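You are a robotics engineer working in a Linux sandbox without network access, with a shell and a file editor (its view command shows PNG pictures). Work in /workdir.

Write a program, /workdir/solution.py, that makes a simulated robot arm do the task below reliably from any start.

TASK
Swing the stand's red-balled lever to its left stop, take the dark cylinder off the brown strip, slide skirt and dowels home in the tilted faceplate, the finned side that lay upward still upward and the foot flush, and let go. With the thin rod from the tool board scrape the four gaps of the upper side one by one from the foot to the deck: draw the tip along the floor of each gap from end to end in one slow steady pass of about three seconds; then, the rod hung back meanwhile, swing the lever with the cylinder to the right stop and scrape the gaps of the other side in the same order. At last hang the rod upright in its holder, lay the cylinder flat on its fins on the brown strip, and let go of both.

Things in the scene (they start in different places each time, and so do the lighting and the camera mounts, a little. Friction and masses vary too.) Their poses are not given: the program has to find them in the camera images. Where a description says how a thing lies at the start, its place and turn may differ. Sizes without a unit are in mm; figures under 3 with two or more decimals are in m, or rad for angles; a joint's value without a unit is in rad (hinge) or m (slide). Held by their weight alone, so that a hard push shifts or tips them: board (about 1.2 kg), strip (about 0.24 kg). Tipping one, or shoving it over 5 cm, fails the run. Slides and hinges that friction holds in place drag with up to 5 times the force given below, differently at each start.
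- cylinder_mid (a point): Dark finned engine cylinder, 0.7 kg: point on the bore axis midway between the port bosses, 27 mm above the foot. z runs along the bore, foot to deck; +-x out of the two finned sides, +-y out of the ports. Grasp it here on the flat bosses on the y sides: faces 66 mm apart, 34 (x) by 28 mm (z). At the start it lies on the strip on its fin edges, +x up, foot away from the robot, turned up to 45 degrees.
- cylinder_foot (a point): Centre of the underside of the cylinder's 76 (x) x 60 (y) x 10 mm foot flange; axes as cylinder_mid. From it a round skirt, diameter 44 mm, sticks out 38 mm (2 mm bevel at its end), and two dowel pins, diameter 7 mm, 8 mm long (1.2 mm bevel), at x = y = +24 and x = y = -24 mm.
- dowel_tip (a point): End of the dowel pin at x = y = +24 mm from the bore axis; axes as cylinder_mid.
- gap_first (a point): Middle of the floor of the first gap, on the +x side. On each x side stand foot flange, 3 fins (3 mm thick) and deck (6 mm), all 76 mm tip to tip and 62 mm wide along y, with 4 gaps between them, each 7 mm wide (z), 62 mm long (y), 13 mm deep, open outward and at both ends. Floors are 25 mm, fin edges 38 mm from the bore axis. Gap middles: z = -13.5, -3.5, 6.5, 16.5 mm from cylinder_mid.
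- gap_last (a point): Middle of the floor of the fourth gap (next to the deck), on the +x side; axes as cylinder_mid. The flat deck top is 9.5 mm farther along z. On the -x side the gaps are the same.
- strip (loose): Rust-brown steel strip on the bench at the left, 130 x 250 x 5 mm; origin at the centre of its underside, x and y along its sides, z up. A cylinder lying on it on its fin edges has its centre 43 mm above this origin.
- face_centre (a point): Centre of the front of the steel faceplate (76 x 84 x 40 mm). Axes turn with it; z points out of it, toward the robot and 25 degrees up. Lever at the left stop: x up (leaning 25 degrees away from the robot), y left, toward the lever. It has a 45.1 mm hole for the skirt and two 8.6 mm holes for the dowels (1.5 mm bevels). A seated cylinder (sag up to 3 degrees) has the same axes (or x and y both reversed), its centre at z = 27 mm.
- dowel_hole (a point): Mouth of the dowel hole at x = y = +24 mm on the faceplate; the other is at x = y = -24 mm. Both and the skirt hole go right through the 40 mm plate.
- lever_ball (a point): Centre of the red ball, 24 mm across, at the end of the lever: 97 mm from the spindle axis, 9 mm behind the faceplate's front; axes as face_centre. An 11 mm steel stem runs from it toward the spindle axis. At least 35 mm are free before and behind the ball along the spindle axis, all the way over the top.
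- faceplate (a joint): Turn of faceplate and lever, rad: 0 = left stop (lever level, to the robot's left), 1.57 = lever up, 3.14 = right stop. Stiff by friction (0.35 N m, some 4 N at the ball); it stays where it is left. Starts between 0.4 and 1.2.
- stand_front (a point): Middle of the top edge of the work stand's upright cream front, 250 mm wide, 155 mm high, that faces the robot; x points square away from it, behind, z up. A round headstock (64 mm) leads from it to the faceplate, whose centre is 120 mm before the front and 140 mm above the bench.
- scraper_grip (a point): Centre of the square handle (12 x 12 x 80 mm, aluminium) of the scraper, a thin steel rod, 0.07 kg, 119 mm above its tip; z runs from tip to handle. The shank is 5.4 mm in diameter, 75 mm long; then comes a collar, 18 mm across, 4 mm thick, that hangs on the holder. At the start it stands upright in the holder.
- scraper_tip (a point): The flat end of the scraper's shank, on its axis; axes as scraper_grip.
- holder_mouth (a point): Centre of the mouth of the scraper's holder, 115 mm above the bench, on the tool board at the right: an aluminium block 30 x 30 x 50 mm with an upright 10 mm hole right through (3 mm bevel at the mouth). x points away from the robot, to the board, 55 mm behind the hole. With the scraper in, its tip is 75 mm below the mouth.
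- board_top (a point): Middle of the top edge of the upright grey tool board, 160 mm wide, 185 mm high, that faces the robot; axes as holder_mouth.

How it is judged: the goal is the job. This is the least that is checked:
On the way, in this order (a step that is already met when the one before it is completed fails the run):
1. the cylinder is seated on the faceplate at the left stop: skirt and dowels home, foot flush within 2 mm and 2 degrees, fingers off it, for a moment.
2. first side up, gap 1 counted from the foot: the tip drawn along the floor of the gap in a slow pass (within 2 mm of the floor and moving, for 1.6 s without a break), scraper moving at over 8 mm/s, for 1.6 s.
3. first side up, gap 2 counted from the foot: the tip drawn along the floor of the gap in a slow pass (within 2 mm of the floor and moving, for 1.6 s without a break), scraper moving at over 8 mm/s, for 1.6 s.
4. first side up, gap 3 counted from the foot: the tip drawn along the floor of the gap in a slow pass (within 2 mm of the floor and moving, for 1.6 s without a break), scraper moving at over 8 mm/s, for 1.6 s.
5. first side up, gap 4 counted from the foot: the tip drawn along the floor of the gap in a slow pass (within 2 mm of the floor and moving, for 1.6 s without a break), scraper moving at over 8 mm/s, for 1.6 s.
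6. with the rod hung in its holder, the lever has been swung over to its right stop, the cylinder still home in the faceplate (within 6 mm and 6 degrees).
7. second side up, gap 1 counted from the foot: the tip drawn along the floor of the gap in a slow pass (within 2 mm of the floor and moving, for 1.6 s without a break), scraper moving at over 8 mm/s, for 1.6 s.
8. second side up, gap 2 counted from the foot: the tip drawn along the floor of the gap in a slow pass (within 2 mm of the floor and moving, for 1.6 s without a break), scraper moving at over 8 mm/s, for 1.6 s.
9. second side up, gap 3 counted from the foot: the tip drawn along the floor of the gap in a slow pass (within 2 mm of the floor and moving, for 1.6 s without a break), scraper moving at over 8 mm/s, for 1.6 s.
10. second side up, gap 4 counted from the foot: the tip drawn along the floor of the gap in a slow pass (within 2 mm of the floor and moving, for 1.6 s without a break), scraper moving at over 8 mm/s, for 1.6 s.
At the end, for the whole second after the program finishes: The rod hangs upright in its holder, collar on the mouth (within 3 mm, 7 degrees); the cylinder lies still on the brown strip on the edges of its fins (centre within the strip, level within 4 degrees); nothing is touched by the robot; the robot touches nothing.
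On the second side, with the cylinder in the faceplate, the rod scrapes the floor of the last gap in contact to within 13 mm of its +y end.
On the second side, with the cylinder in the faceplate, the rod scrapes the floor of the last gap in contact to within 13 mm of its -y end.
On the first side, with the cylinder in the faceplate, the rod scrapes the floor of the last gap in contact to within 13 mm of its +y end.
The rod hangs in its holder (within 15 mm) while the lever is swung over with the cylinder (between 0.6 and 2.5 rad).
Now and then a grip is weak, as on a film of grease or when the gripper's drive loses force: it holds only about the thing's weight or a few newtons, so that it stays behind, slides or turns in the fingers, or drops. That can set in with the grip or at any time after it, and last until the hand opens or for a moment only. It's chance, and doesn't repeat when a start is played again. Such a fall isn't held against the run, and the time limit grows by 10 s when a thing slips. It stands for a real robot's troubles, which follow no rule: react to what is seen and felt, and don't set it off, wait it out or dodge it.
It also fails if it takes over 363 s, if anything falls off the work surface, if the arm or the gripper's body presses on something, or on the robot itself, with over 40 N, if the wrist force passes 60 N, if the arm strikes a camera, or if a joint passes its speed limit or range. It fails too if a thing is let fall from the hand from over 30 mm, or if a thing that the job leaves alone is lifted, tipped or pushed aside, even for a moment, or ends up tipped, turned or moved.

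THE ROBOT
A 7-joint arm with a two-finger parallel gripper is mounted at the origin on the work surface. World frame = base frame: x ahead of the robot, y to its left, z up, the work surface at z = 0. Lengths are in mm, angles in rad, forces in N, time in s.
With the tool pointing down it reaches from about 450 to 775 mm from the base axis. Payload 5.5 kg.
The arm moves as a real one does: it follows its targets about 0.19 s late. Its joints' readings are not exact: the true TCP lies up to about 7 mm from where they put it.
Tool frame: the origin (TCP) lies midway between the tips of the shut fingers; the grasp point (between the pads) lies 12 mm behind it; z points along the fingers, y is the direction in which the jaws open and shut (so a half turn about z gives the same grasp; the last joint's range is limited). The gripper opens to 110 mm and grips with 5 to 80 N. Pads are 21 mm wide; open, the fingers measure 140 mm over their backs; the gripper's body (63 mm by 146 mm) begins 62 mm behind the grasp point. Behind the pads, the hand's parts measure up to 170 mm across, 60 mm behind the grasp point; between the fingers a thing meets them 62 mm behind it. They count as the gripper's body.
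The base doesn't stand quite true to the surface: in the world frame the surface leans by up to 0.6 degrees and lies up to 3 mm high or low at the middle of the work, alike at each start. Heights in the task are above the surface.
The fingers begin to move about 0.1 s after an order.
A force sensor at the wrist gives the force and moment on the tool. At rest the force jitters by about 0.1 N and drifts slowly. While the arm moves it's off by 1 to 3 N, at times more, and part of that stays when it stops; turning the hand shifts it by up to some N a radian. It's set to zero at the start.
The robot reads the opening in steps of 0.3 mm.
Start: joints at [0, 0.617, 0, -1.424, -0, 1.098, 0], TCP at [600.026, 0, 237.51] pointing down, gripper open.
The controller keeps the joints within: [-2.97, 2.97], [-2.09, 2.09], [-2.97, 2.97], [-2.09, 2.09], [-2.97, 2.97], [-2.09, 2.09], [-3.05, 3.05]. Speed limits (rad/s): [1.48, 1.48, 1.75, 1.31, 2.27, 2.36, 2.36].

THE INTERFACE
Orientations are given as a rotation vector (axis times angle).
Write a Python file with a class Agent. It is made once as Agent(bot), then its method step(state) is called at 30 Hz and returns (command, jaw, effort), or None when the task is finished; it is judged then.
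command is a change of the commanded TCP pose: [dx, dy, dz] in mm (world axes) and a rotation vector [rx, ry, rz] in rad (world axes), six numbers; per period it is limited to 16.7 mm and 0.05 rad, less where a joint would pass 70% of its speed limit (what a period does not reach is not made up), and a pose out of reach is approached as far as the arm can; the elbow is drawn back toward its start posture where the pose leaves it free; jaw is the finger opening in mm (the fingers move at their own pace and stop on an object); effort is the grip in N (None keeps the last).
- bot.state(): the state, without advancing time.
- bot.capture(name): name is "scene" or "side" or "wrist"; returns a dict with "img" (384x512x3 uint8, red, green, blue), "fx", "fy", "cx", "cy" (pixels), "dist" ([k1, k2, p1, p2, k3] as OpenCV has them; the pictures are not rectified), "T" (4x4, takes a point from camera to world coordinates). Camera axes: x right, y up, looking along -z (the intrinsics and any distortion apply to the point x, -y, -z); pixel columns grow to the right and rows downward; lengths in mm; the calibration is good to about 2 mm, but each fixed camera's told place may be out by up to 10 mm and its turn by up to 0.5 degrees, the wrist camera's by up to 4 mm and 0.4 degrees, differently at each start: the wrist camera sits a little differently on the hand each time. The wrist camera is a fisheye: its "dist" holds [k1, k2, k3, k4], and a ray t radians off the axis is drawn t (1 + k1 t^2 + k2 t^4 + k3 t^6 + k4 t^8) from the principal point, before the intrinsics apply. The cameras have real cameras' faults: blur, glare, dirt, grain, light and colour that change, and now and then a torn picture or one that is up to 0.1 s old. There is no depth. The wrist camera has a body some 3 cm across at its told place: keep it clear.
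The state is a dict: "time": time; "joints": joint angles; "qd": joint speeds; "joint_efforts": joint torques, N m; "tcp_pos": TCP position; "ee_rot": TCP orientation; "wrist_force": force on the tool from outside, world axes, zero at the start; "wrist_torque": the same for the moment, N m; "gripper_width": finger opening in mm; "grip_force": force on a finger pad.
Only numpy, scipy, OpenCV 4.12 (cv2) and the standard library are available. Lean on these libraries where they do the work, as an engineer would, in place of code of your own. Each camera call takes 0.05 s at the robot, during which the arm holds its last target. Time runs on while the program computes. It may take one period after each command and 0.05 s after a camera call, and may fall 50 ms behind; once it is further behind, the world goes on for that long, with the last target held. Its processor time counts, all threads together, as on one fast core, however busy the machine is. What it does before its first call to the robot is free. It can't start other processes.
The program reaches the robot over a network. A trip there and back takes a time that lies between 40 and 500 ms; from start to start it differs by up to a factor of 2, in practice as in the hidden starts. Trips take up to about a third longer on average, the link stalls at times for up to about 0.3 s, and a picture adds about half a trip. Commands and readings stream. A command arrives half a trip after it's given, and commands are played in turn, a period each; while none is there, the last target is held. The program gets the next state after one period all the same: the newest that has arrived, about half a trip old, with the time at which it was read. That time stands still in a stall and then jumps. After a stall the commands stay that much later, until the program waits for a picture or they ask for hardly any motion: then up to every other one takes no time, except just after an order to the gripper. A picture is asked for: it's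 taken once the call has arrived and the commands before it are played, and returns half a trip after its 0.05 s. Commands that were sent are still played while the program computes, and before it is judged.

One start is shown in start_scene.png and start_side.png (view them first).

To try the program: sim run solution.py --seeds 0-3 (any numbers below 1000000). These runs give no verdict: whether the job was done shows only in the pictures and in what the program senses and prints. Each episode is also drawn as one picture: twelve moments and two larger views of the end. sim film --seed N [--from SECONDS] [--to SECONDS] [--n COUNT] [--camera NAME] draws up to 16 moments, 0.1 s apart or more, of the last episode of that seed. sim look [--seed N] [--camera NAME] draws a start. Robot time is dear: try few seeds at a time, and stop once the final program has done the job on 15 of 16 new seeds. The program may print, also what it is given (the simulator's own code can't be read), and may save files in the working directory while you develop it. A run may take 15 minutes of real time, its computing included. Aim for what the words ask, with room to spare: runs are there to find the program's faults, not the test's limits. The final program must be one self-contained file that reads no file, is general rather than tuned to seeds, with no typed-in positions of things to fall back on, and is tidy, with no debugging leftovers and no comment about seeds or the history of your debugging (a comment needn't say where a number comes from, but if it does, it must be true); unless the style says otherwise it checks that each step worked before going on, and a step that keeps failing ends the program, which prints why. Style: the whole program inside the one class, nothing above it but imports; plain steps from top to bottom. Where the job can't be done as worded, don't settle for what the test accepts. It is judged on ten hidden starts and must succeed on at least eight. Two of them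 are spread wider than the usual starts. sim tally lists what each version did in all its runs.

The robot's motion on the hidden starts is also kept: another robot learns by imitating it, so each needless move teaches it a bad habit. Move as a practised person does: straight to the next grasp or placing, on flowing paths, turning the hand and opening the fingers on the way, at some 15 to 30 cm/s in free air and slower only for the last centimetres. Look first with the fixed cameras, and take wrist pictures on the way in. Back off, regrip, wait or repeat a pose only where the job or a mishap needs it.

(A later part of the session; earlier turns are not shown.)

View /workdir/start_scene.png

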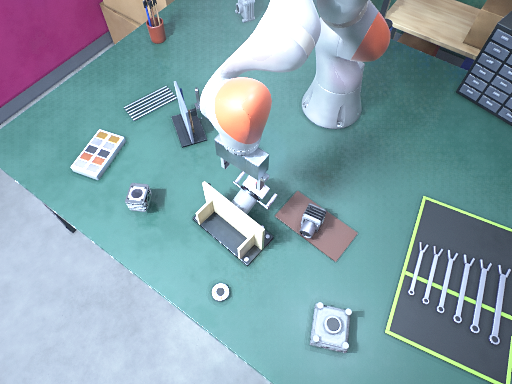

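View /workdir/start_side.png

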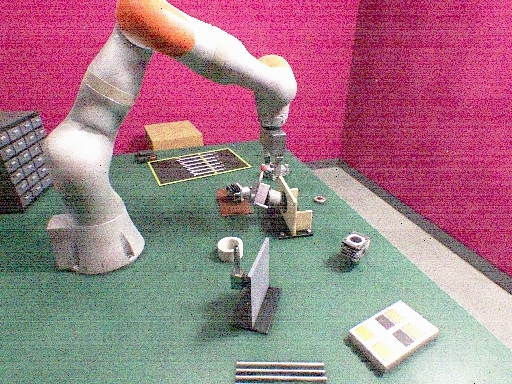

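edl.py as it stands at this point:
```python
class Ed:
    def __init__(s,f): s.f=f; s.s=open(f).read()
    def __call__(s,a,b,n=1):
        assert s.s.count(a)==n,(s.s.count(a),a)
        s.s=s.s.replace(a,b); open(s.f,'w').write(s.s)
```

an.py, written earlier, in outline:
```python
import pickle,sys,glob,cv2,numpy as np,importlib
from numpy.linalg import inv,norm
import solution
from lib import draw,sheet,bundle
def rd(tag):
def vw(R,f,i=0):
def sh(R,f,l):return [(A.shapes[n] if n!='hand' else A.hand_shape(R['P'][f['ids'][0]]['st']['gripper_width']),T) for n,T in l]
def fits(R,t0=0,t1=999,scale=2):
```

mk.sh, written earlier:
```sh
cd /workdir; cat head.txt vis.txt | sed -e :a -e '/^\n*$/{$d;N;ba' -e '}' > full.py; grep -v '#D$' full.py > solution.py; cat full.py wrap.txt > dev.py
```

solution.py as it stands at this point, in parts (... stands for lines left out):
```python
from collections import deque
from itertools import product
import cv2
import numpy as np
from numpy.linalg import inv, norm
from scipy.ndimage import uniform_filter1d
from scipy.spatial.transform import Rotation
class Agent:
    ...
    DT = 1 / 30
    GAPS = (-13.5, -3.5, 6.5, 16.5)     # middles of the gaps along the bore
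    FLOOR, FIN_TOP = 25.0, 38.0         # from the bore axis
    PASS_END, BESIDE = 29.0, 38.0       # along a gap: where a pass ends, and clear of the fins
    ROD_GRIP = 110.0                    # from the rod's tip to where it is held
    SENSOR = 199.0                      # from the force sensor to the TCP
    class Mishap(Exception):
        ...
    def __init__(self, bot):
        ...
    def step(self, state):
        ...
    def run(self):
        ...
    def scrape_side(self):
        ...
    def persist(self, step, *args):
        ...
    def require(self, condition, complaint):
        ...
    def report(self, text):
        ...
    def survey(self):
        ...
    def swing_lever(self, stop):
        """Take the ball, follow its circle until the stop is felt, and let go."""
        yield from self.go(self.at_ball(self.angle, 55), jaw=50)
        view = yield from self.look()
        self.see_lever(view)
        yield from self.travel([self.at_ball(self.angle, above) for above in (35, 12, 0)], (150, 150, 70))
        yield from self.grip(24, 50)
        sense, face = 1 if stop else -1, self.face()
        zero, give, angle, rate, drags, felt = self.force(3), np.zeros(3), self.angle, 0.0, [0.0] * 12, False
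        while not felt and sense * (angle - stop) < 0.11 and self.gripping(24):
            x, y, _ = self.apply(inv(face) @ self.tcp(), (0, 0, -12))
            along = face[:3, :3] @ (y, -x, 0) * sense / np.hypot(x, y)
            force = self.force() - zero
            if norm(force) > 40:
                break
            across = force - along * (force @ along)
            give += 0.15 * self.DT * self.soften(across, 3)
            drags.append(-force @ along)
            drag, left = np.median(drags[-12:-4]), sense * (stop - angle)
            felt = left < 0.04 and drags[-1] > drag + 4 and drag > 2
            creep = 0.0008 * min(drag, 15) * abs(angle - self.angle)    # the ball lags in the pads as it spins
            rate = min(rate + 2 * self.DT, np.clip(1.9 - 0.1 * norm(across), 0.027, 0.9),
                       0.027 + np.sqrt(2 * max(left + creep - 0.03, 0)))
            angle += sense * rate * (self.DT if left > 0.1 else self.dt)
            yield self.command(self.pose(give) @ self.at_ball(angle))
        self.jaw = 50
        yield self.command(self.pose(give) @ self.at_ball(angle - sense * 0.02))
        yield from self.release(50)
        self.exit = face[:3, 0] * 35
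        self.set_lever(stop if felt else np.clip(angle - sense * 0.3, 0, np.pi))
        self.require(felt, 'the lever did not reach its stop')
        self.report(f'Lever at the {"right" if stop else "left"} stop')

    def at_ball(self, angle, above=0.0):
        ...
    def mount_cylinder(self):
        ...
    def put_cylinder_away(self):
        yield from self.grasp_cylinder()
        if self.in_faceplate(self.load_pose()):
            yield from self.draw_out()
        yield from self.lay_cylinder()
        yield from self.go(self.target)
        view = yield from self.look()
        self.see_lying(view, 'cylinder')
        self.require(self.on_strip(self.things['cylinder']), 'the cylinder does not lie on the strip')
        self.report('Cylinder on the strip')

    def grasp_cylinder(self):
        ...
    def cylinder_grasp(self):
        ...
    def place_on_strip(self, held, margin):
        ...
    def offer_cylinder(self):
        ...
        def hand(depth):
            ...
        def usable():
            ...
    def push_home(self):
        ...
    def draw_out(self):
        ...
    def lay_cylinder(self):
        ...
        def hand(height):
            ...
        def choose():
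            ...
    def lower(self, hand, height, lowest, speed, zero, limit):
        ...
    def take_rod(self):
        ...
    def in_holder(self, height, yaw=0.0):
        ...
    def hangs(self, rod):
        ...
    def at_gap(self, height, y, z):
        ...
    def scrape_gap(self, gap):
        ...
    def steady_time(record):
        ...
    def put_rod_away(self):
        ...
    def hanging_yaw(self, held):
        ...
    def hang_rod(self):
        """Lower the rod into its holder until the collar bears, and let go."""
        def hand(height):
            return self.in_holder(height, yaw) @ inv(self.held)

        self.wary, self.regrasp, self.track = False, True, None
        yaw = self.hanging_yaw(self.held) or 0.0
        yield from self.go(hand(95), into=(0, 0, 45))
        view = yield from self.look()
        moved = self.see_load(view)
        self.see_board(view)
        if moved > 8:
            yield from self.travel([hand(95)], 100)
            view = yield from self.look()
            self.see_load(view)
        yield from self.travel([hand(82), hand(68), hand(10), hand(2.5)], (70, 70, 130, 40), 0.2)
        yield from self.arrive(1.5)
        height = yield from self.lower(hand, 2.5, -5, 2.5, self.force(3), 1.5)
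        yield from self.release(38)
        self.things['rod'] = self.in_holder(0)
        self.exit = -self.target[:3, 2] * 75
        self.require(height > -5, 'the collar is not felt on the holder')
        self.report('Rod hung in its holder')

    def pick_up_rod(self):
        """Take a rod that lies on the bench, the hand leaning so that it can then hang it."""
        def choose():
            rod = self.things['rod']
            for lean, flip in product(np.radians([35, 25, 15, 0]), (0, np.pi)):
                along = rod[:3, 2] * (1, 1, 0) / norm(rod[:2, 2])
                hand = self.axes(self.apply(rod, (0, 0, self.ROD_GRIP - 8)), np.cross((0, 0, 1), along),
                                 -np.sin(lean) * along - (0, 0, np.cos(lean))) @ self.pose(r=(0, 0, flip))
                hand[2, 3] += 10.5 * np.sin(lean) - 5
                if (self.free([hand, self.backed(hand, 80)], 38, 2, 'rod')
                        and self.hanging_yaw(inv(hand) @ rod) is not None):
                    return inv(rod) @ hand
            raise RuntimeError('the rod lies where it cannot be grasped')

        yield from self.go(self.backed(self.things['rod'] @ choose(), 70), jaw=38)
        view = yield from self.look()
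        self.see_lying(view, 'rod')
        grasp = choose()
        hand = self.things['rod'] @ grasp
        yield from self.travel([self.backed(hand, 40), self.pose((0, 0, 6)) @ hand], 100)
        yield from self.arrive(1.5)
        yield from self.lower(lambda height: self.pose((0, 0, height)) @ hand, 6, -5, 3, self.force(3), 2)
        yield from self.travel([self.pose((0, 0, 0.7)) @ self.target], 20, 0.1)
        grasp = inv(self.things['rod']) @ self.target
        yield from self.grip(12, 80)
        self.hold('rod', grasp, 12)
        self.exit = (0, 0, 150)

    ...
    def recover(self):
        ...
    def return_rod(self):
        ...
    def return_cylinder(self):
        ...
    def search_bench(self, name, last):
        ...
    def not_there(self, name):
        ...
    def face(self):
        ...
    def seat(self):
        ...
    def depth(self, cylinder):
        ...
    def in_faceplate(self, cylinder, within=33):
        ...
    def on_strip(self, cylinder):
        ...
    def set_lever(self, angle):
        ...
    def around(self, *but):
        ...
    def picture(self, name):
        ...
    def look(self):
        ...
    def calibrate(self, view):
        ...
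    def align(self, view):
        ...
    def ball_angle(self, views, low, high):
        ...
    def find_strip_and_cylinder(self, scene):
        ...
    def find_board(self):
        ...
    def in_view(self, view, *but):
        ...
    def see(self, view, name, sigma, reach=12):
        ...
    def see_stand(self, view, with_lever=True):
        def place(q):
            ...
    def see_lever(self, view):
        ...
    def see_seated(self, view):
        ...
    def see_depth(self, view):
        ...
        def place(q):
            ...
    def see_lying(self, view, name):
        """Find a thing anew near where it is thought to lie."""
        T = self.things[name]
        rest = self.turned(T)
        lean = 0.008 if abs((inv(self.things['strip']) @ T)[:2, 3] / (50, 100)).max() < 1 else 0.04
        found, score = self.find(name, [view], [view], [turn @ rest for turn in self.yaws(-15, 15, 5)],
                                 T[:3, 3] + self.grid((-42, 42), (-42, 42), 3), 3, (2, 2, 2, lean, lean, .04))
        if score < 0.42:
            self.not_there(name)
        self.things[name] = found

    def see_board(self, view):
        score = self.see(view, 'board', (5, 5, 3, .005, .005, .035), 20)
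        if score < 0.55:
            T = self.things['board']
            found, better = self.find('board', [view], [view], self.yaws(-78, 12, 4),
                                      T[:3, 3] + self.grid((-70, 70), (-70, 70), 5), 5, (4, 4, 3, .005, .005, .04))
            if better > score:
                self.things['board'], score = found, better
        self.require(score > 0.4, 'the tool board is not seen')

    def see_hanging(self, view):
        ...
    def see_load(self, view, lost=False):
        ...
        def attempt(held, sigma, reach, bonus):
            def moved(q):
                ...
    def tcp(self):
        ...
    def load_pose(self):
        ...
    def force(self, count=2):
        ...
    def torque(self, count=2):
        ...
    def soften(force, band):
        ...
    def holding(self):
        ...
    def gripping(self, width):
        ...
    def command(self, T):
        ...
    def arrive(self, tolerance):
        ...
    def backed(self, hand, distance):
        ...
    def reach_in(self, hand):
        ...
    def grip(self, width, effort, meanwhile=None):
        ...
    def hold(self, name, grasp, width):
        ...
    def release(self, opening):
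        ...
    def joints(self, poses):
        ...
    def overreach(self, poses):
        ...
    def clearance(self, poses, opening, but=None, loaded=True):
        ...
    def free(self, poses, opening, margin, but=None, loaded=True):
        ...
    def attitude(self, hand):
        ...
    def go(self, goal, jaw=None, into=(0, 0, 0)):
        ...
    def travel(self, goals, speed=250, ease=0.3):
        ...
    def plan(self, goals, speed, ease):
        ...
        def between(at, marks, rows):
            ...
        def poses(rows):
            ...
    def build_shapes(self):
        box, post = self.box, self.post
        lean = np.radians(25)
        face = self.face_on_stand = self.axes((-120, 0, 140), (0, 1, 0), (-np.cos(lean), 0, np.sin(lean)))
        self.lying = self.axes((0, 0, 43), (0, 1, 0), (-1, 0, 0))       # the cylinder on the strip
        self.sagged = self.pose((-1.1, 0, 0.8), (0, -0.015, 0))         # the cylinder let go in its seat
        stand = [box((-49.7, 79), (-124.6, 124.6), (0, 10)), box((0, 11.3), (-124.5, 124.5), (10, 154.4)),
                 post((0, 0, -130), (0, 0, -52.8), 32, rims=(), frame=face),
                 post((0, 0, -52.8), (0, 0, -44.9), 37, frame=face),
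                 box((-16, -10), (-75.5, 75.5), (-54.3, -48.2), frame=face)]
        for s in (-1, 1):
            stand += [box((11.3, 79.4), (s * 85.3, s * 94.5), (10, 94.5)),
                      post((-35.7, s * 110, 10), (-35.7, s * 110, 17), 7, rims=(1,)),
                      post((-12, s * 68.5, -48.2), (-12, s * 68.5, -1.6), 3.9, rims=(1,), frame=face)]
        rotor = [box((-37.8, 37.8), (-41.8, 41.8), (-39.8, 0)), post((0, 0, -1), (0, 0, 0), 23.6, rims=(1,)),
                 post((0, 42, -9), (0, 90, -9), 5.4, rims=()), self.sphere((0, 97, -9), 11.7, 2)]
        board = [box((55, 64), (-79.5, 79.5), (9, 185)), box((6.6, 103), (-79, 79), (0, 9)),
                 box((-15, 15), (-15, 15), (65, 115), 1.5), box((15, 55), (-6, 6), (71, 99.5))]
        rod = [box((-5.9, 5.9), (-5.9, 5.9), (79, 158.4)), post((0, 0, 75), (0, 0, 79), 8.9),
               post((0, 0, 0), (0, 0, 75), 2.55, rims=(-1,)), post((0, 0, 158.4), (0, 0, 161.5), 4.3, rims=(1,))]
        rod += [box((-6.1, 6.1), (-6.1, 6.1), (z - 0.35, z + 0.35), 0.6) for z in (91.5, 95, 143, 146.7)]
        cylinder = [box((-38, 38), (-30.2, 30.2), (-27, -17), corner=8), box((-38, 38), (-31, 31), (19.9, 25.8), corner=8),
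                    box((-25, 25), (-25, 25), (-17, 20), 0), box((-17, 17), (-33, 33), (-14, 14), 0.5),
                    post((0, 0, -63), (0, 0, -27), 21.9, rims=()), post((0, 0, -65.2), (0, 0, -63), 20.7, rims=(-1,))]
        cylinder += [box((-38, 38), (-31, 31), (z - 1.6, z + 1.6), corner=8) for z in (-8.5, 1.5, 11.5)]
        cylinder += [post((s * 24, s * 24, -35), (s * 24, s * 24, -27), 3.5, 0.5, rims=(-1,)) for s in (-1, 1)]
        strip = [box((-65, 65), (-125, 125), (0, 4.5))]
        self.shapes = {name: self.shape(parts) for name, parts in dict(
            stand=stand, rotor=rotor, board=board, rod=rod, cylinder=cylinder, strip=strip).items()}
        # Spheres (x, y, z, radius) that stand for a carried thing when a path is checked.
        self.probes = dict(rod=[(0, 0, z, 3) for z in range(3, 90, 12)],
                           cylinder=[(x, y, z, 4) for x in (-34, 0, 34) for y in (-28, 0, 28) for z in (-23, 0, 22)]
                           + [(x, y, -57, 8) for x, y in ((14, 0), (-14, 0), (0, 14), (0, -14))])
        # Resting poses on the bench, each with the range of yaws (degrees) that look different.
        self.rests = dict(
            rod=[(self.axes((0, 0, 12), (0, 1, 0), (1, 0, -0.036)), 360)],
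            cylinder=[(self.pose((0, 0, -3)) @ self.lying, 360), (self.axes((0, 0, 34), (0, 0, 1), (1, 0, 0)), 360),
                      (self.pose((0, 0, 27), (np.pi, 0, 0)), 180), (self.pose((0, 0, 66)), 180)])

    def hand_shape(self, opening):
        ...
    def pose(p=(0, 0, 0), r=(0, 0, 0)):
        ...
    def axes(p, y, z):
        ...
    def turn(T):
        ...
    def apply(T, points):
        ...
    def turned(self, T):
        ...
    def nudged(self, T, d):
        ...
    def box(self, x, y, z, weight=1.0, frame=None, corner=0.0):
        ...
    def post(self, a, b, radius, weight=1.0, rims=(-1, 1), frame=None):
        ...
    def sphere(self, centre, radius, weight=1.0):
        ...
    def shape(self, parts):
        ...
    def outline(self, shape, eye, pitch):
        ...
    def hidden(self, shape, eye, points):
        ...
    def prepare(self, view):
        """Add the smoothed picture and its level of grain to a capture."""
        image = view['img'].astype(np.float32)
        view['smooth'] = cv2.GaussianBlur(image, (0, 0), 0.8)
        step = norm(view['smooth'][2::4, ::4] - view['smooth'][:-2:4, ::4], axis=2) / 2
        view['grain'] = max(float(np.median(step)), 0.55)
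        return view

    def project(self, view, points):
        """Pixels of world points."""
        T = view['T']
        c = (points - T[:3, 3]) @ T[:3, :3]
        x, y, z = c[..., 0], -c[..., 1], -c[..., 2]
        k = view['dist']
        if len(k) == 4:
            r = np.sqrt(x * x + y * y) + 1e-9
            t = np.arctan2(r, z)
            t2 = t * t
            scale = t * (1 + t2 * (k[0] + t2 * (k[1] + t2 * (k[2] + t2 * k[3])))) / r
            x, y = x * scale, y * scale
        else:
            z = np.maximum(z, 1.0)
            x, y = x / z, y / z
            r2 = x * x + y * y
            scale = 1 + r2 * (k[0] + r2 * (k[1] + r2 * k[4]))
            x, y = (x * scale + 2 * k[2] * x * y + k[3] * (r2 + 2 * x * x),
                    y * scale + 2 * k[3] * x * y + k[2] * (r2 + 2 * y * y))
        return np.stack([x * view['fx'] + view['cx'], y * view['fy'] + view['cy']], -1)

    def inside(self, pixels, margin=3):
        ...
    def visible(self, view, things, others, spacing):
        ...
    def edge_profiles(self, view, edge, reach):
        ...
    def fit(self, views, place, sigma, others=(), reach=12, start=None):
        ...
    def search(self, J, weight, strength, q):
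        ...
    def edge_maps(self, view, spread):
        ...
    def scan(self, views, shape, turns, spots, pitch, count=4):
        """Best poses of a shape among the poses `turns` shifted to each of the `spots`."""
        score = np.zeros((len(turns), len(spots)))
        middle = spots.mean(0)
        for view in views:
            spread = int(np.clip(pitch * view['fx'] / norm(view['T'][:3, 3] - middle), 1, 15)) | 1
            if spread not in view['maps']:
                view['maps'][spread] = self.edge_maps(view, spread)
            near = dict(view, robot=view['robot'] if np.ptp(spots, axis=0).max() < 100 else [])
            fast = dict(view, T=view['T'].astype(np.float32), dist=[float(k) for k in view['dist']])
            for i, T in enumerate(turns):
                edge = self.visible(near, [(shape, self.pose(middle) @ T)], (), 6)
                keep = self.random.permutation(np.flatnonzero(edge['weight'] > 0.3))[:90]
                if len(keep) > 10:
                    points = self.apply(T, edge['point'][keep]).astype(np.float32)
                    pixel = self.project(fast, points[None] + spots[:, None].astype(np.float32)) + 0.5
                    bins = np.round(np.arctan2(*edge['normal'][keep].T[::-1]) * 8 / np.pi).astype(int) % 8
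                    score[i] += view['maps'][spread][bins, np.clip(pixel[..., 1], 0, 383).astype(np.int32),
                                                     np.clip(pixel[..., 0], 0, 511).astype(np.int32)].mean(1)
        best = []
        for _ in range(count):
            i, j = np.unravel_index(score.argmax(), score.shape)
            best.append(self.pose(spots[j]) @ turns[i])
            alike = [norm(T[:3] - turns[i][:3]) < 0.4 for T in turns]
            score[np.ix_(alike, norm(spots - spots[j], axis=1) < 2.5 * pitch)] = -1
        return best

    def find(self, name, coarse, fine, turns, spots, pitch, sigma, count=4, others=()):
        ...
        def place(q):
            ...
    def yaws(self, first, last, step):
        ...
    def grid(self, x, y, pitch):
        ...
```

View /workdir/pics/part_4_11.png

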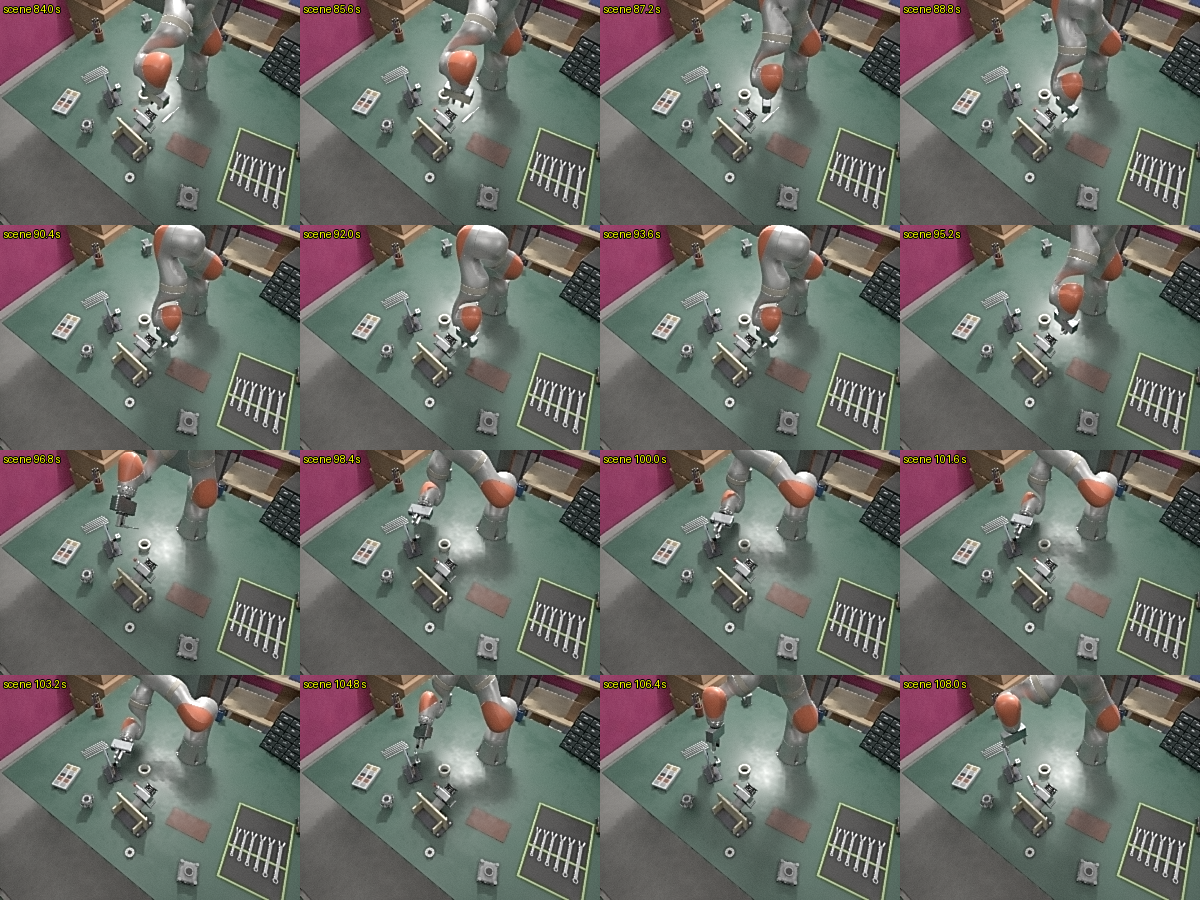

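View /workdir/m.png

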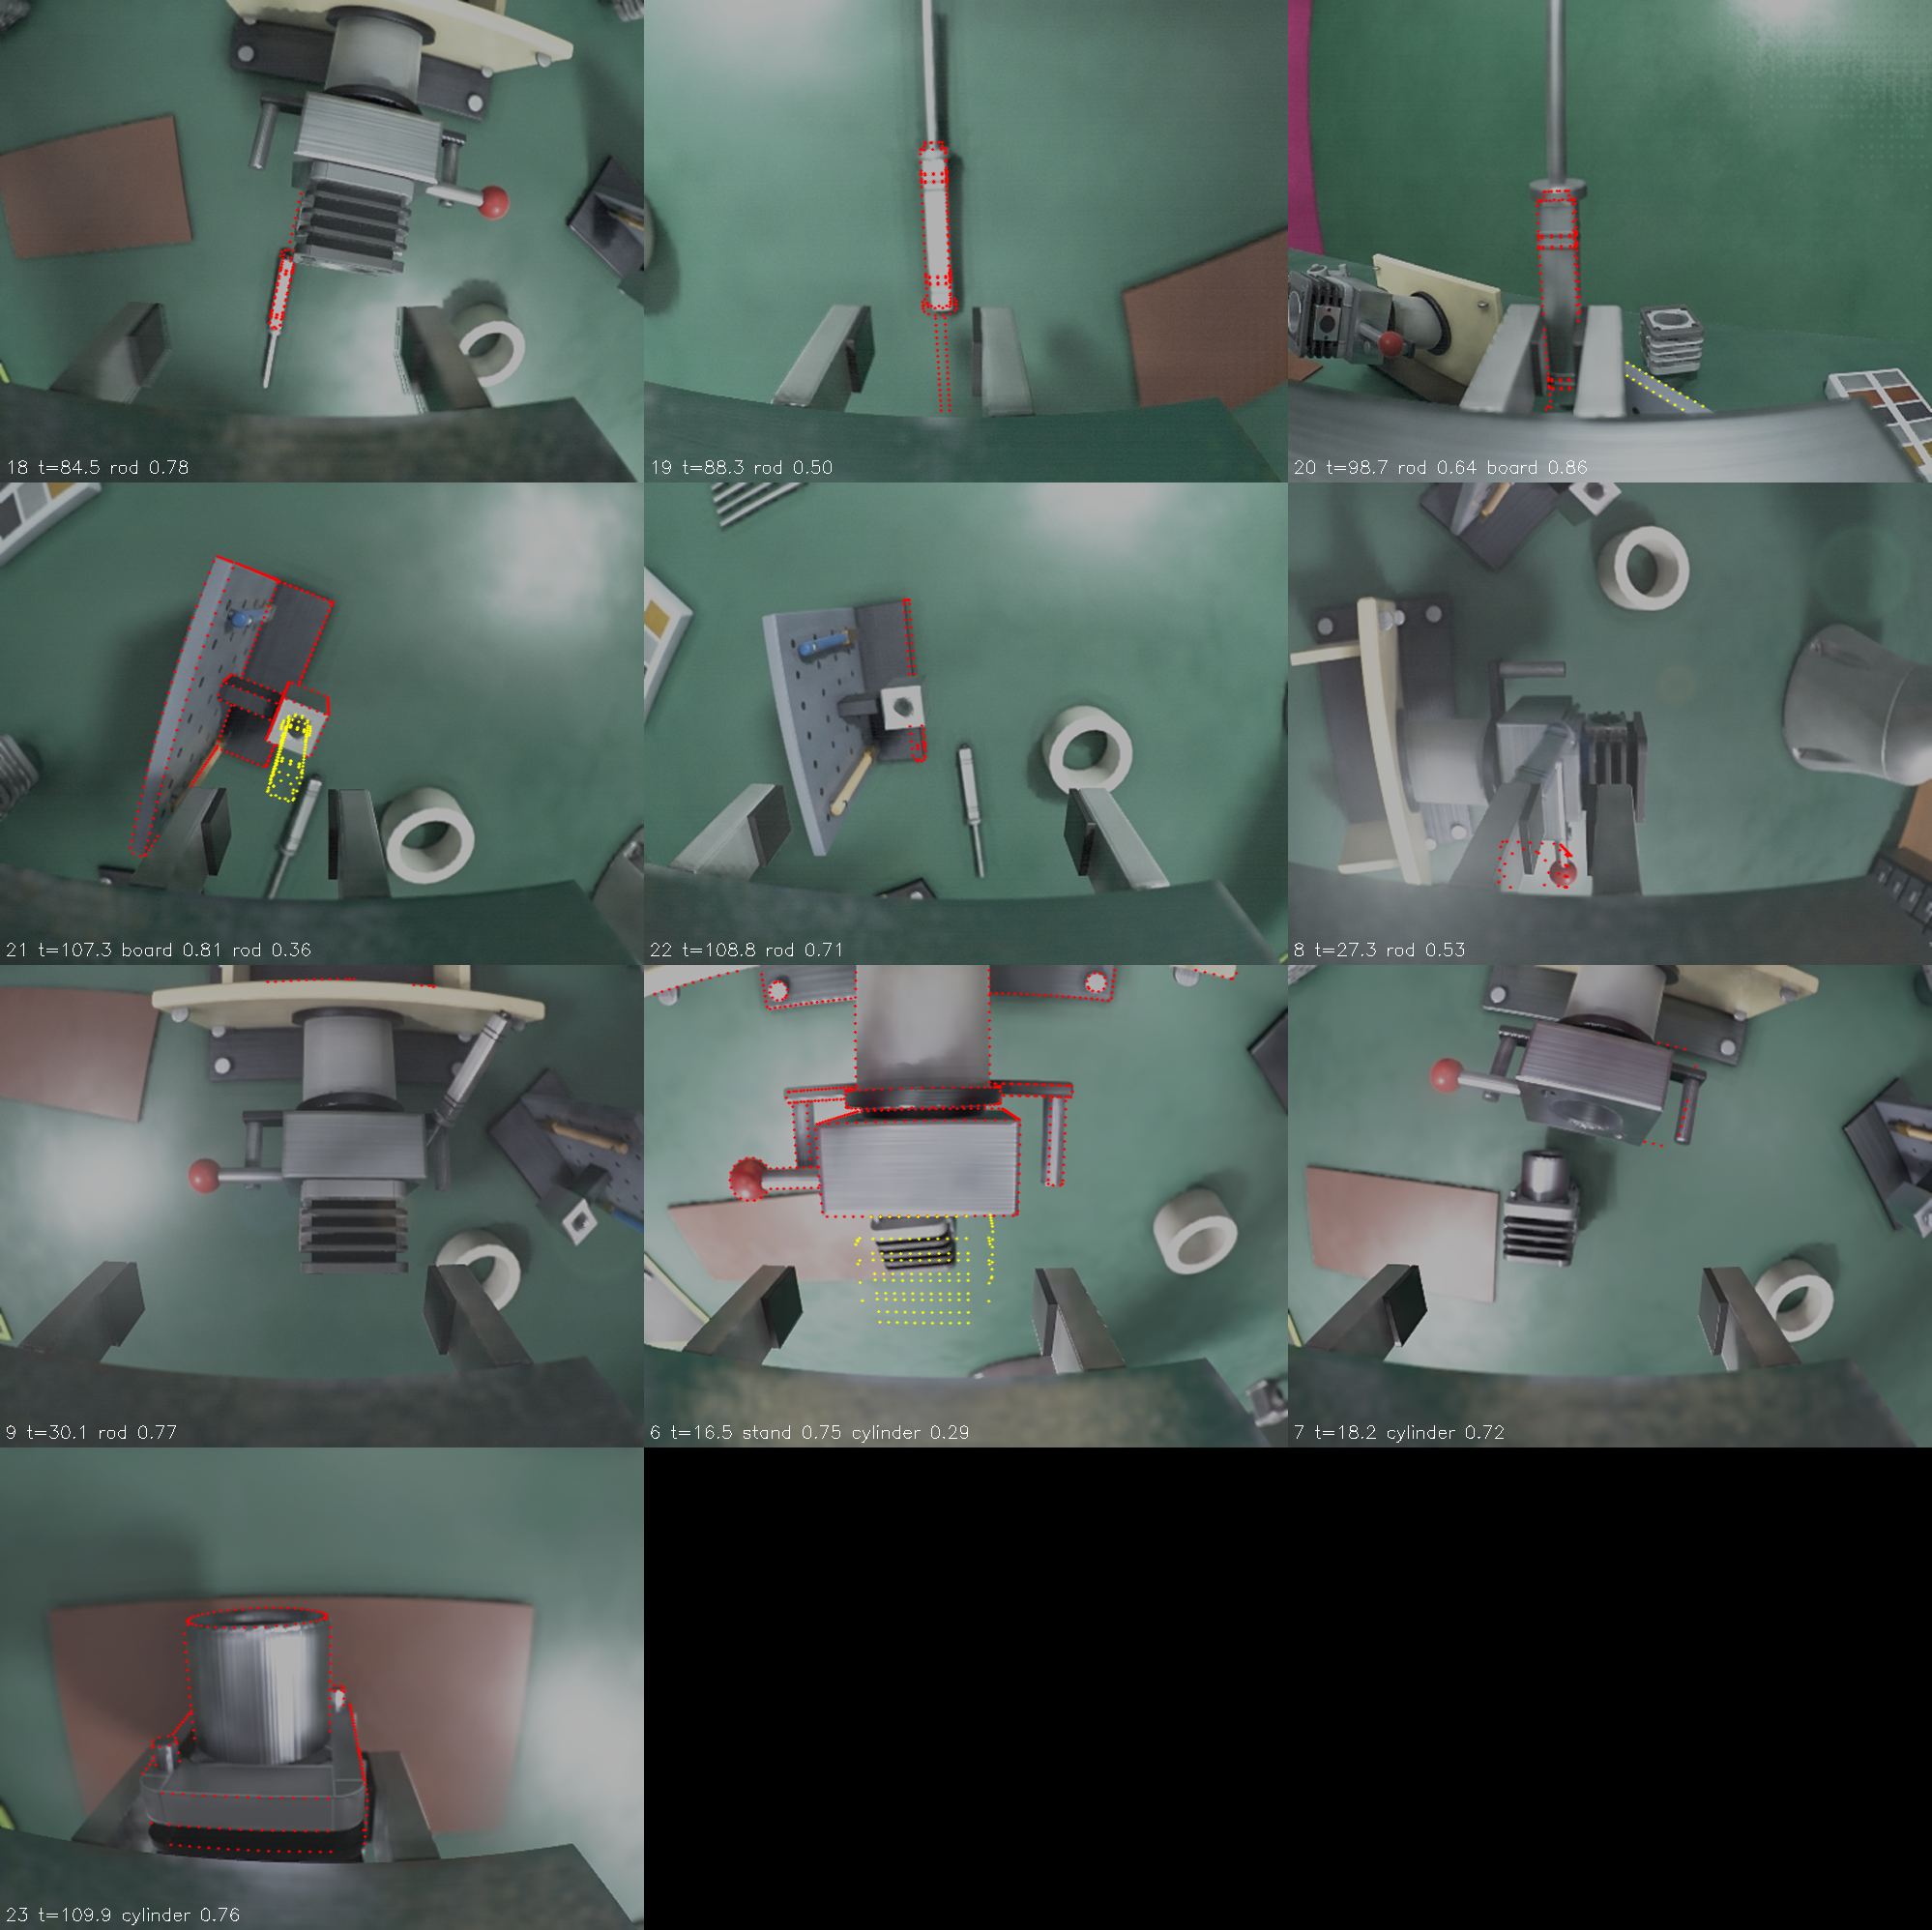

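```bash
cd /workdir && mkdir -p d/drop && cp d/run_1035138.pkl d/run_1046244.pkl d/run_1044232.pkl d/drop/ && cat > ed6.py <<'EOF'
from edl import Ed
rep=Ed('head.txt')
rep("""        view = yield from self.look()
        spots = last[:3, 3] * (1, 1, 0) + self.grid((-190, 190), (-190, 190), 7)
        turns = [turn @ rest for rest, span in self.rests[name] for turn in self.yaws(0, span - 1, 8)]
        T, score = self.find(name, [view], [view], turns, spots, 7, (5, 5, 4, .04, .04, .08), 10, self.around())
        self.say('searched', T, score)  #D
        self.require(score > 0.5, f'the {name} is not found')
""","""        view = yield from self.look()
        T, score = self.see_fallen(view, name, last)
        self.say('searched', T, score)  #D
        self.require(score > 0.45, f'the {name} is not found')
""")
rep("""    def see_board(self, view):""","""    def see_fallen(self, view, name, last):
        \"\"\"The best match for a thing on the bench, in any of its resting poses, and its score.\"\"\"
        view = self.wiped(view, self.around('strip') + view['robot'])
        spots = last[:3, 3] * (1, 1, 0) + self.grid((-210, 210), (-210, 210), 6)
        spots = spots[self.inside(self.project(view, spots), 10)]
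        turns = [turn @ rest for rest, span in self.rests[name] for turn in self.yaws(0, span - 1, 8)]
        return self.find(name, [view], [view], turns, spots, 6, (5, 5, 3, .03, .03, .08), 12)

    def see_board(self, view):""")
rep("""            rod=[(self.axes((0, 0, 12), (0, 1, 0), (1, 0, -0.036)), 360)],""",
"""            rod=[(self.axes((0, 0, 7.6), (0, 1, 0), (1, 0, -0.036)) @ self.pose((0, 0, -119)), 360)],""")
# rod pick-up
rep("product(np.radians([35, 25, 15, 0]), (0, np.pi)):","product(np.radians([35, 25, 15, 0]), (np.pi, 0)):")
rep("hand[2, 3] += 10.5 * np.sin(lean) - 5","hand[2, 3] += 10.5 * np.sin(lean) - 4.5")
rep("""        yield from self.travel([self.backed(hand, 40), self.pose((0, 0, 6)) @ hand], 100)
        yield from self.arrive(1.5)
        yield from self.lower(lambda height: self.pose((0, 0, height)) @ hand, 6, -5, 3, self.force(3), 2)
        yield from self.travel([self.pose((0, 0, 0.7)) @ self.target], 20, 0.1)
""","""        yield from self.travel([self.backed(hand, 40), self.pose((0, 0, 8)) @ hand, self.pose((0, 0, 3)) @ hand], (100, 100, 25))
        yield from self.arrive(1.5)
        yield from self.lower(lambda height: self.pose((0, 0, height)) @ hand, 3, 0, 1.5, self.force(3), 2)
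""")
rep("""        yield from self.travel([hand(82), hand(68), hand(10), hand(2.5)], (70, 70, 130, 40), 0.2)
""","""        if self.held[2, 2] < -0.99 and moved < 8:
            yield from self.travel([hand(82), hand(68), hand(10), hand(2.5)], (70, 70, 130, 40), 0.2)
        else:
            yield from self.travel([hand(80)], 70)
            yield from self.arrive(1.5)
            if (yield from self.lower(hand, 80, 66, 3, self.force(3), 8)) > 66:
                self.exit = (0, 0, 25)
                raise self.Mishap('the tip does not enter the holder')
            yield from self.travel([hand(10), hand(5)], (70, 30), 0.2)
""")
rep("""        height = yield from self.lower(hand, 2.5, -5, 2.5, self.force(3), 1.5)
""","""        height = (inv(self.things['board']) @ self.target @ self.held)[2, 3] - 40
        height = yield from self.lower(hand, height, -5, 2.5, self.force(3), 1.5)
""")
rep("""        rest = self.turned(T)
""","""        rest = self.turned(T)
""")
rep=Ed('vis.txt')
rep("""    def project(self, view, points):""","""    def wiped(self, view, things):
        \"\"\"The view with things [(shape, pose)] painted over in the colour of their surroundings.\"\"\"
        keep = np.ones(view['smooth'].shape, np.float32)
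        lattice = np.array(list(product(np.linspace(-1, 1, 5), repeat=3)))
        for shape, T in things:
            for part in shape['parts']:
                points = lattice.copy()
                n = dict(box=0, post=2, ball=3)[part['kind']]
                points[:, :n] /= np.maximum(norm(points[:, :n], axis=1, keepdims=True), 1)
                pixels = self.project(view, self.apply(T @ part['T'], points * (part['half'] + 2)))
                cv2.fillConvexPoly(keep, cv2.convexHull(np.int32(np.clip(pixels, -2000, 2000))), (0, 0, 0))
        keep = cv2.blur(cv2.erode(keep, np.ones((5, 5))), (5, 5))
        fill = cv2.blur(view['smooth'] * keep + 0.1, (31, 31)) / (cv2.blur(keep, (31, 31)) + 0.001)
        return dict(view, smooth=keep * view['smooth'] + (1 - keep) * cv2.blur(fill, (9, 9)), robot=[], maps={})

    def project(self, view, points):""")
rep("""            best.append(self.pose(spots[j]) @ turns[i])""","""            best.append(self.pose(spots[j]) @ turns[i])""")
EOF
python3 ed6.py; sh mk.sh; cat > a9.py <<'EOF'
from an import *
import time
ims=[]
for tag in (1035138,1046244,1044232):
    R=rd(f'd/drop/run_{tag}.pkl');seen=set()
    for f in R['F']:
        if tuple(f['sigma'])==(5, 5, 4, .04, .04, .08) and f['ids'][0] not in seen:
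            seen.add(f['ids'][0]);p=R['P'][f['ids'][0]];v=vw(R,f);v['robot']=[(A.hand_shape(p['st']['gripper_width']),f['hand'])]
            A.things={n:T for n,T in f['others'] if n!='hand'};name=f['things'][0][0]
            t=time.process_time();T,s=A.see_fallen(v,name,f['hand']);print(tag,name,T[:3,3],T[:3,2],s,time.process_time()-t)
            w=A.wiped(v,A.around('strip')+v['robot'])
            im=cv2.resize(np.uint8(np.clip(w['smooth'],0,255))[...,::-1],None,fx=2,fy=2,interpolation=cv2.INTER_CUBIC)
            for q in A.visible(w,[(A.shapes[name],T)],[],5)['pixel']: cv2.circle(im,tuple(((q+.5)*16-4).astype(int)),7,(0,0,255),-1,cv2.LINE_AA,3)
            ims.append(im)
sheet(ims,2,'m.png')
EOF
python3 a9.py
```

View /workdir/m.png

```text
1035138 rod [569.07 322.82  11.89] [ 0.18 -0.98 -0.04] 0.49972948697815295 0.8082320789999999
1035138 rod [ 537.19 -103.27   11.54] [-0.47 -0.88 -0.04] 0.6552220108195183 0.64824829
1046244 rod [505.94 224.91  12.29] [ 0.99 -0.1  -0.03] 0.3907838856454138 0.710025737
1044232 cylinder [454.37 106.46  39.02] [-1.   -0.04  0.  ] 0.8616702417771075 2.5786244180000004
```

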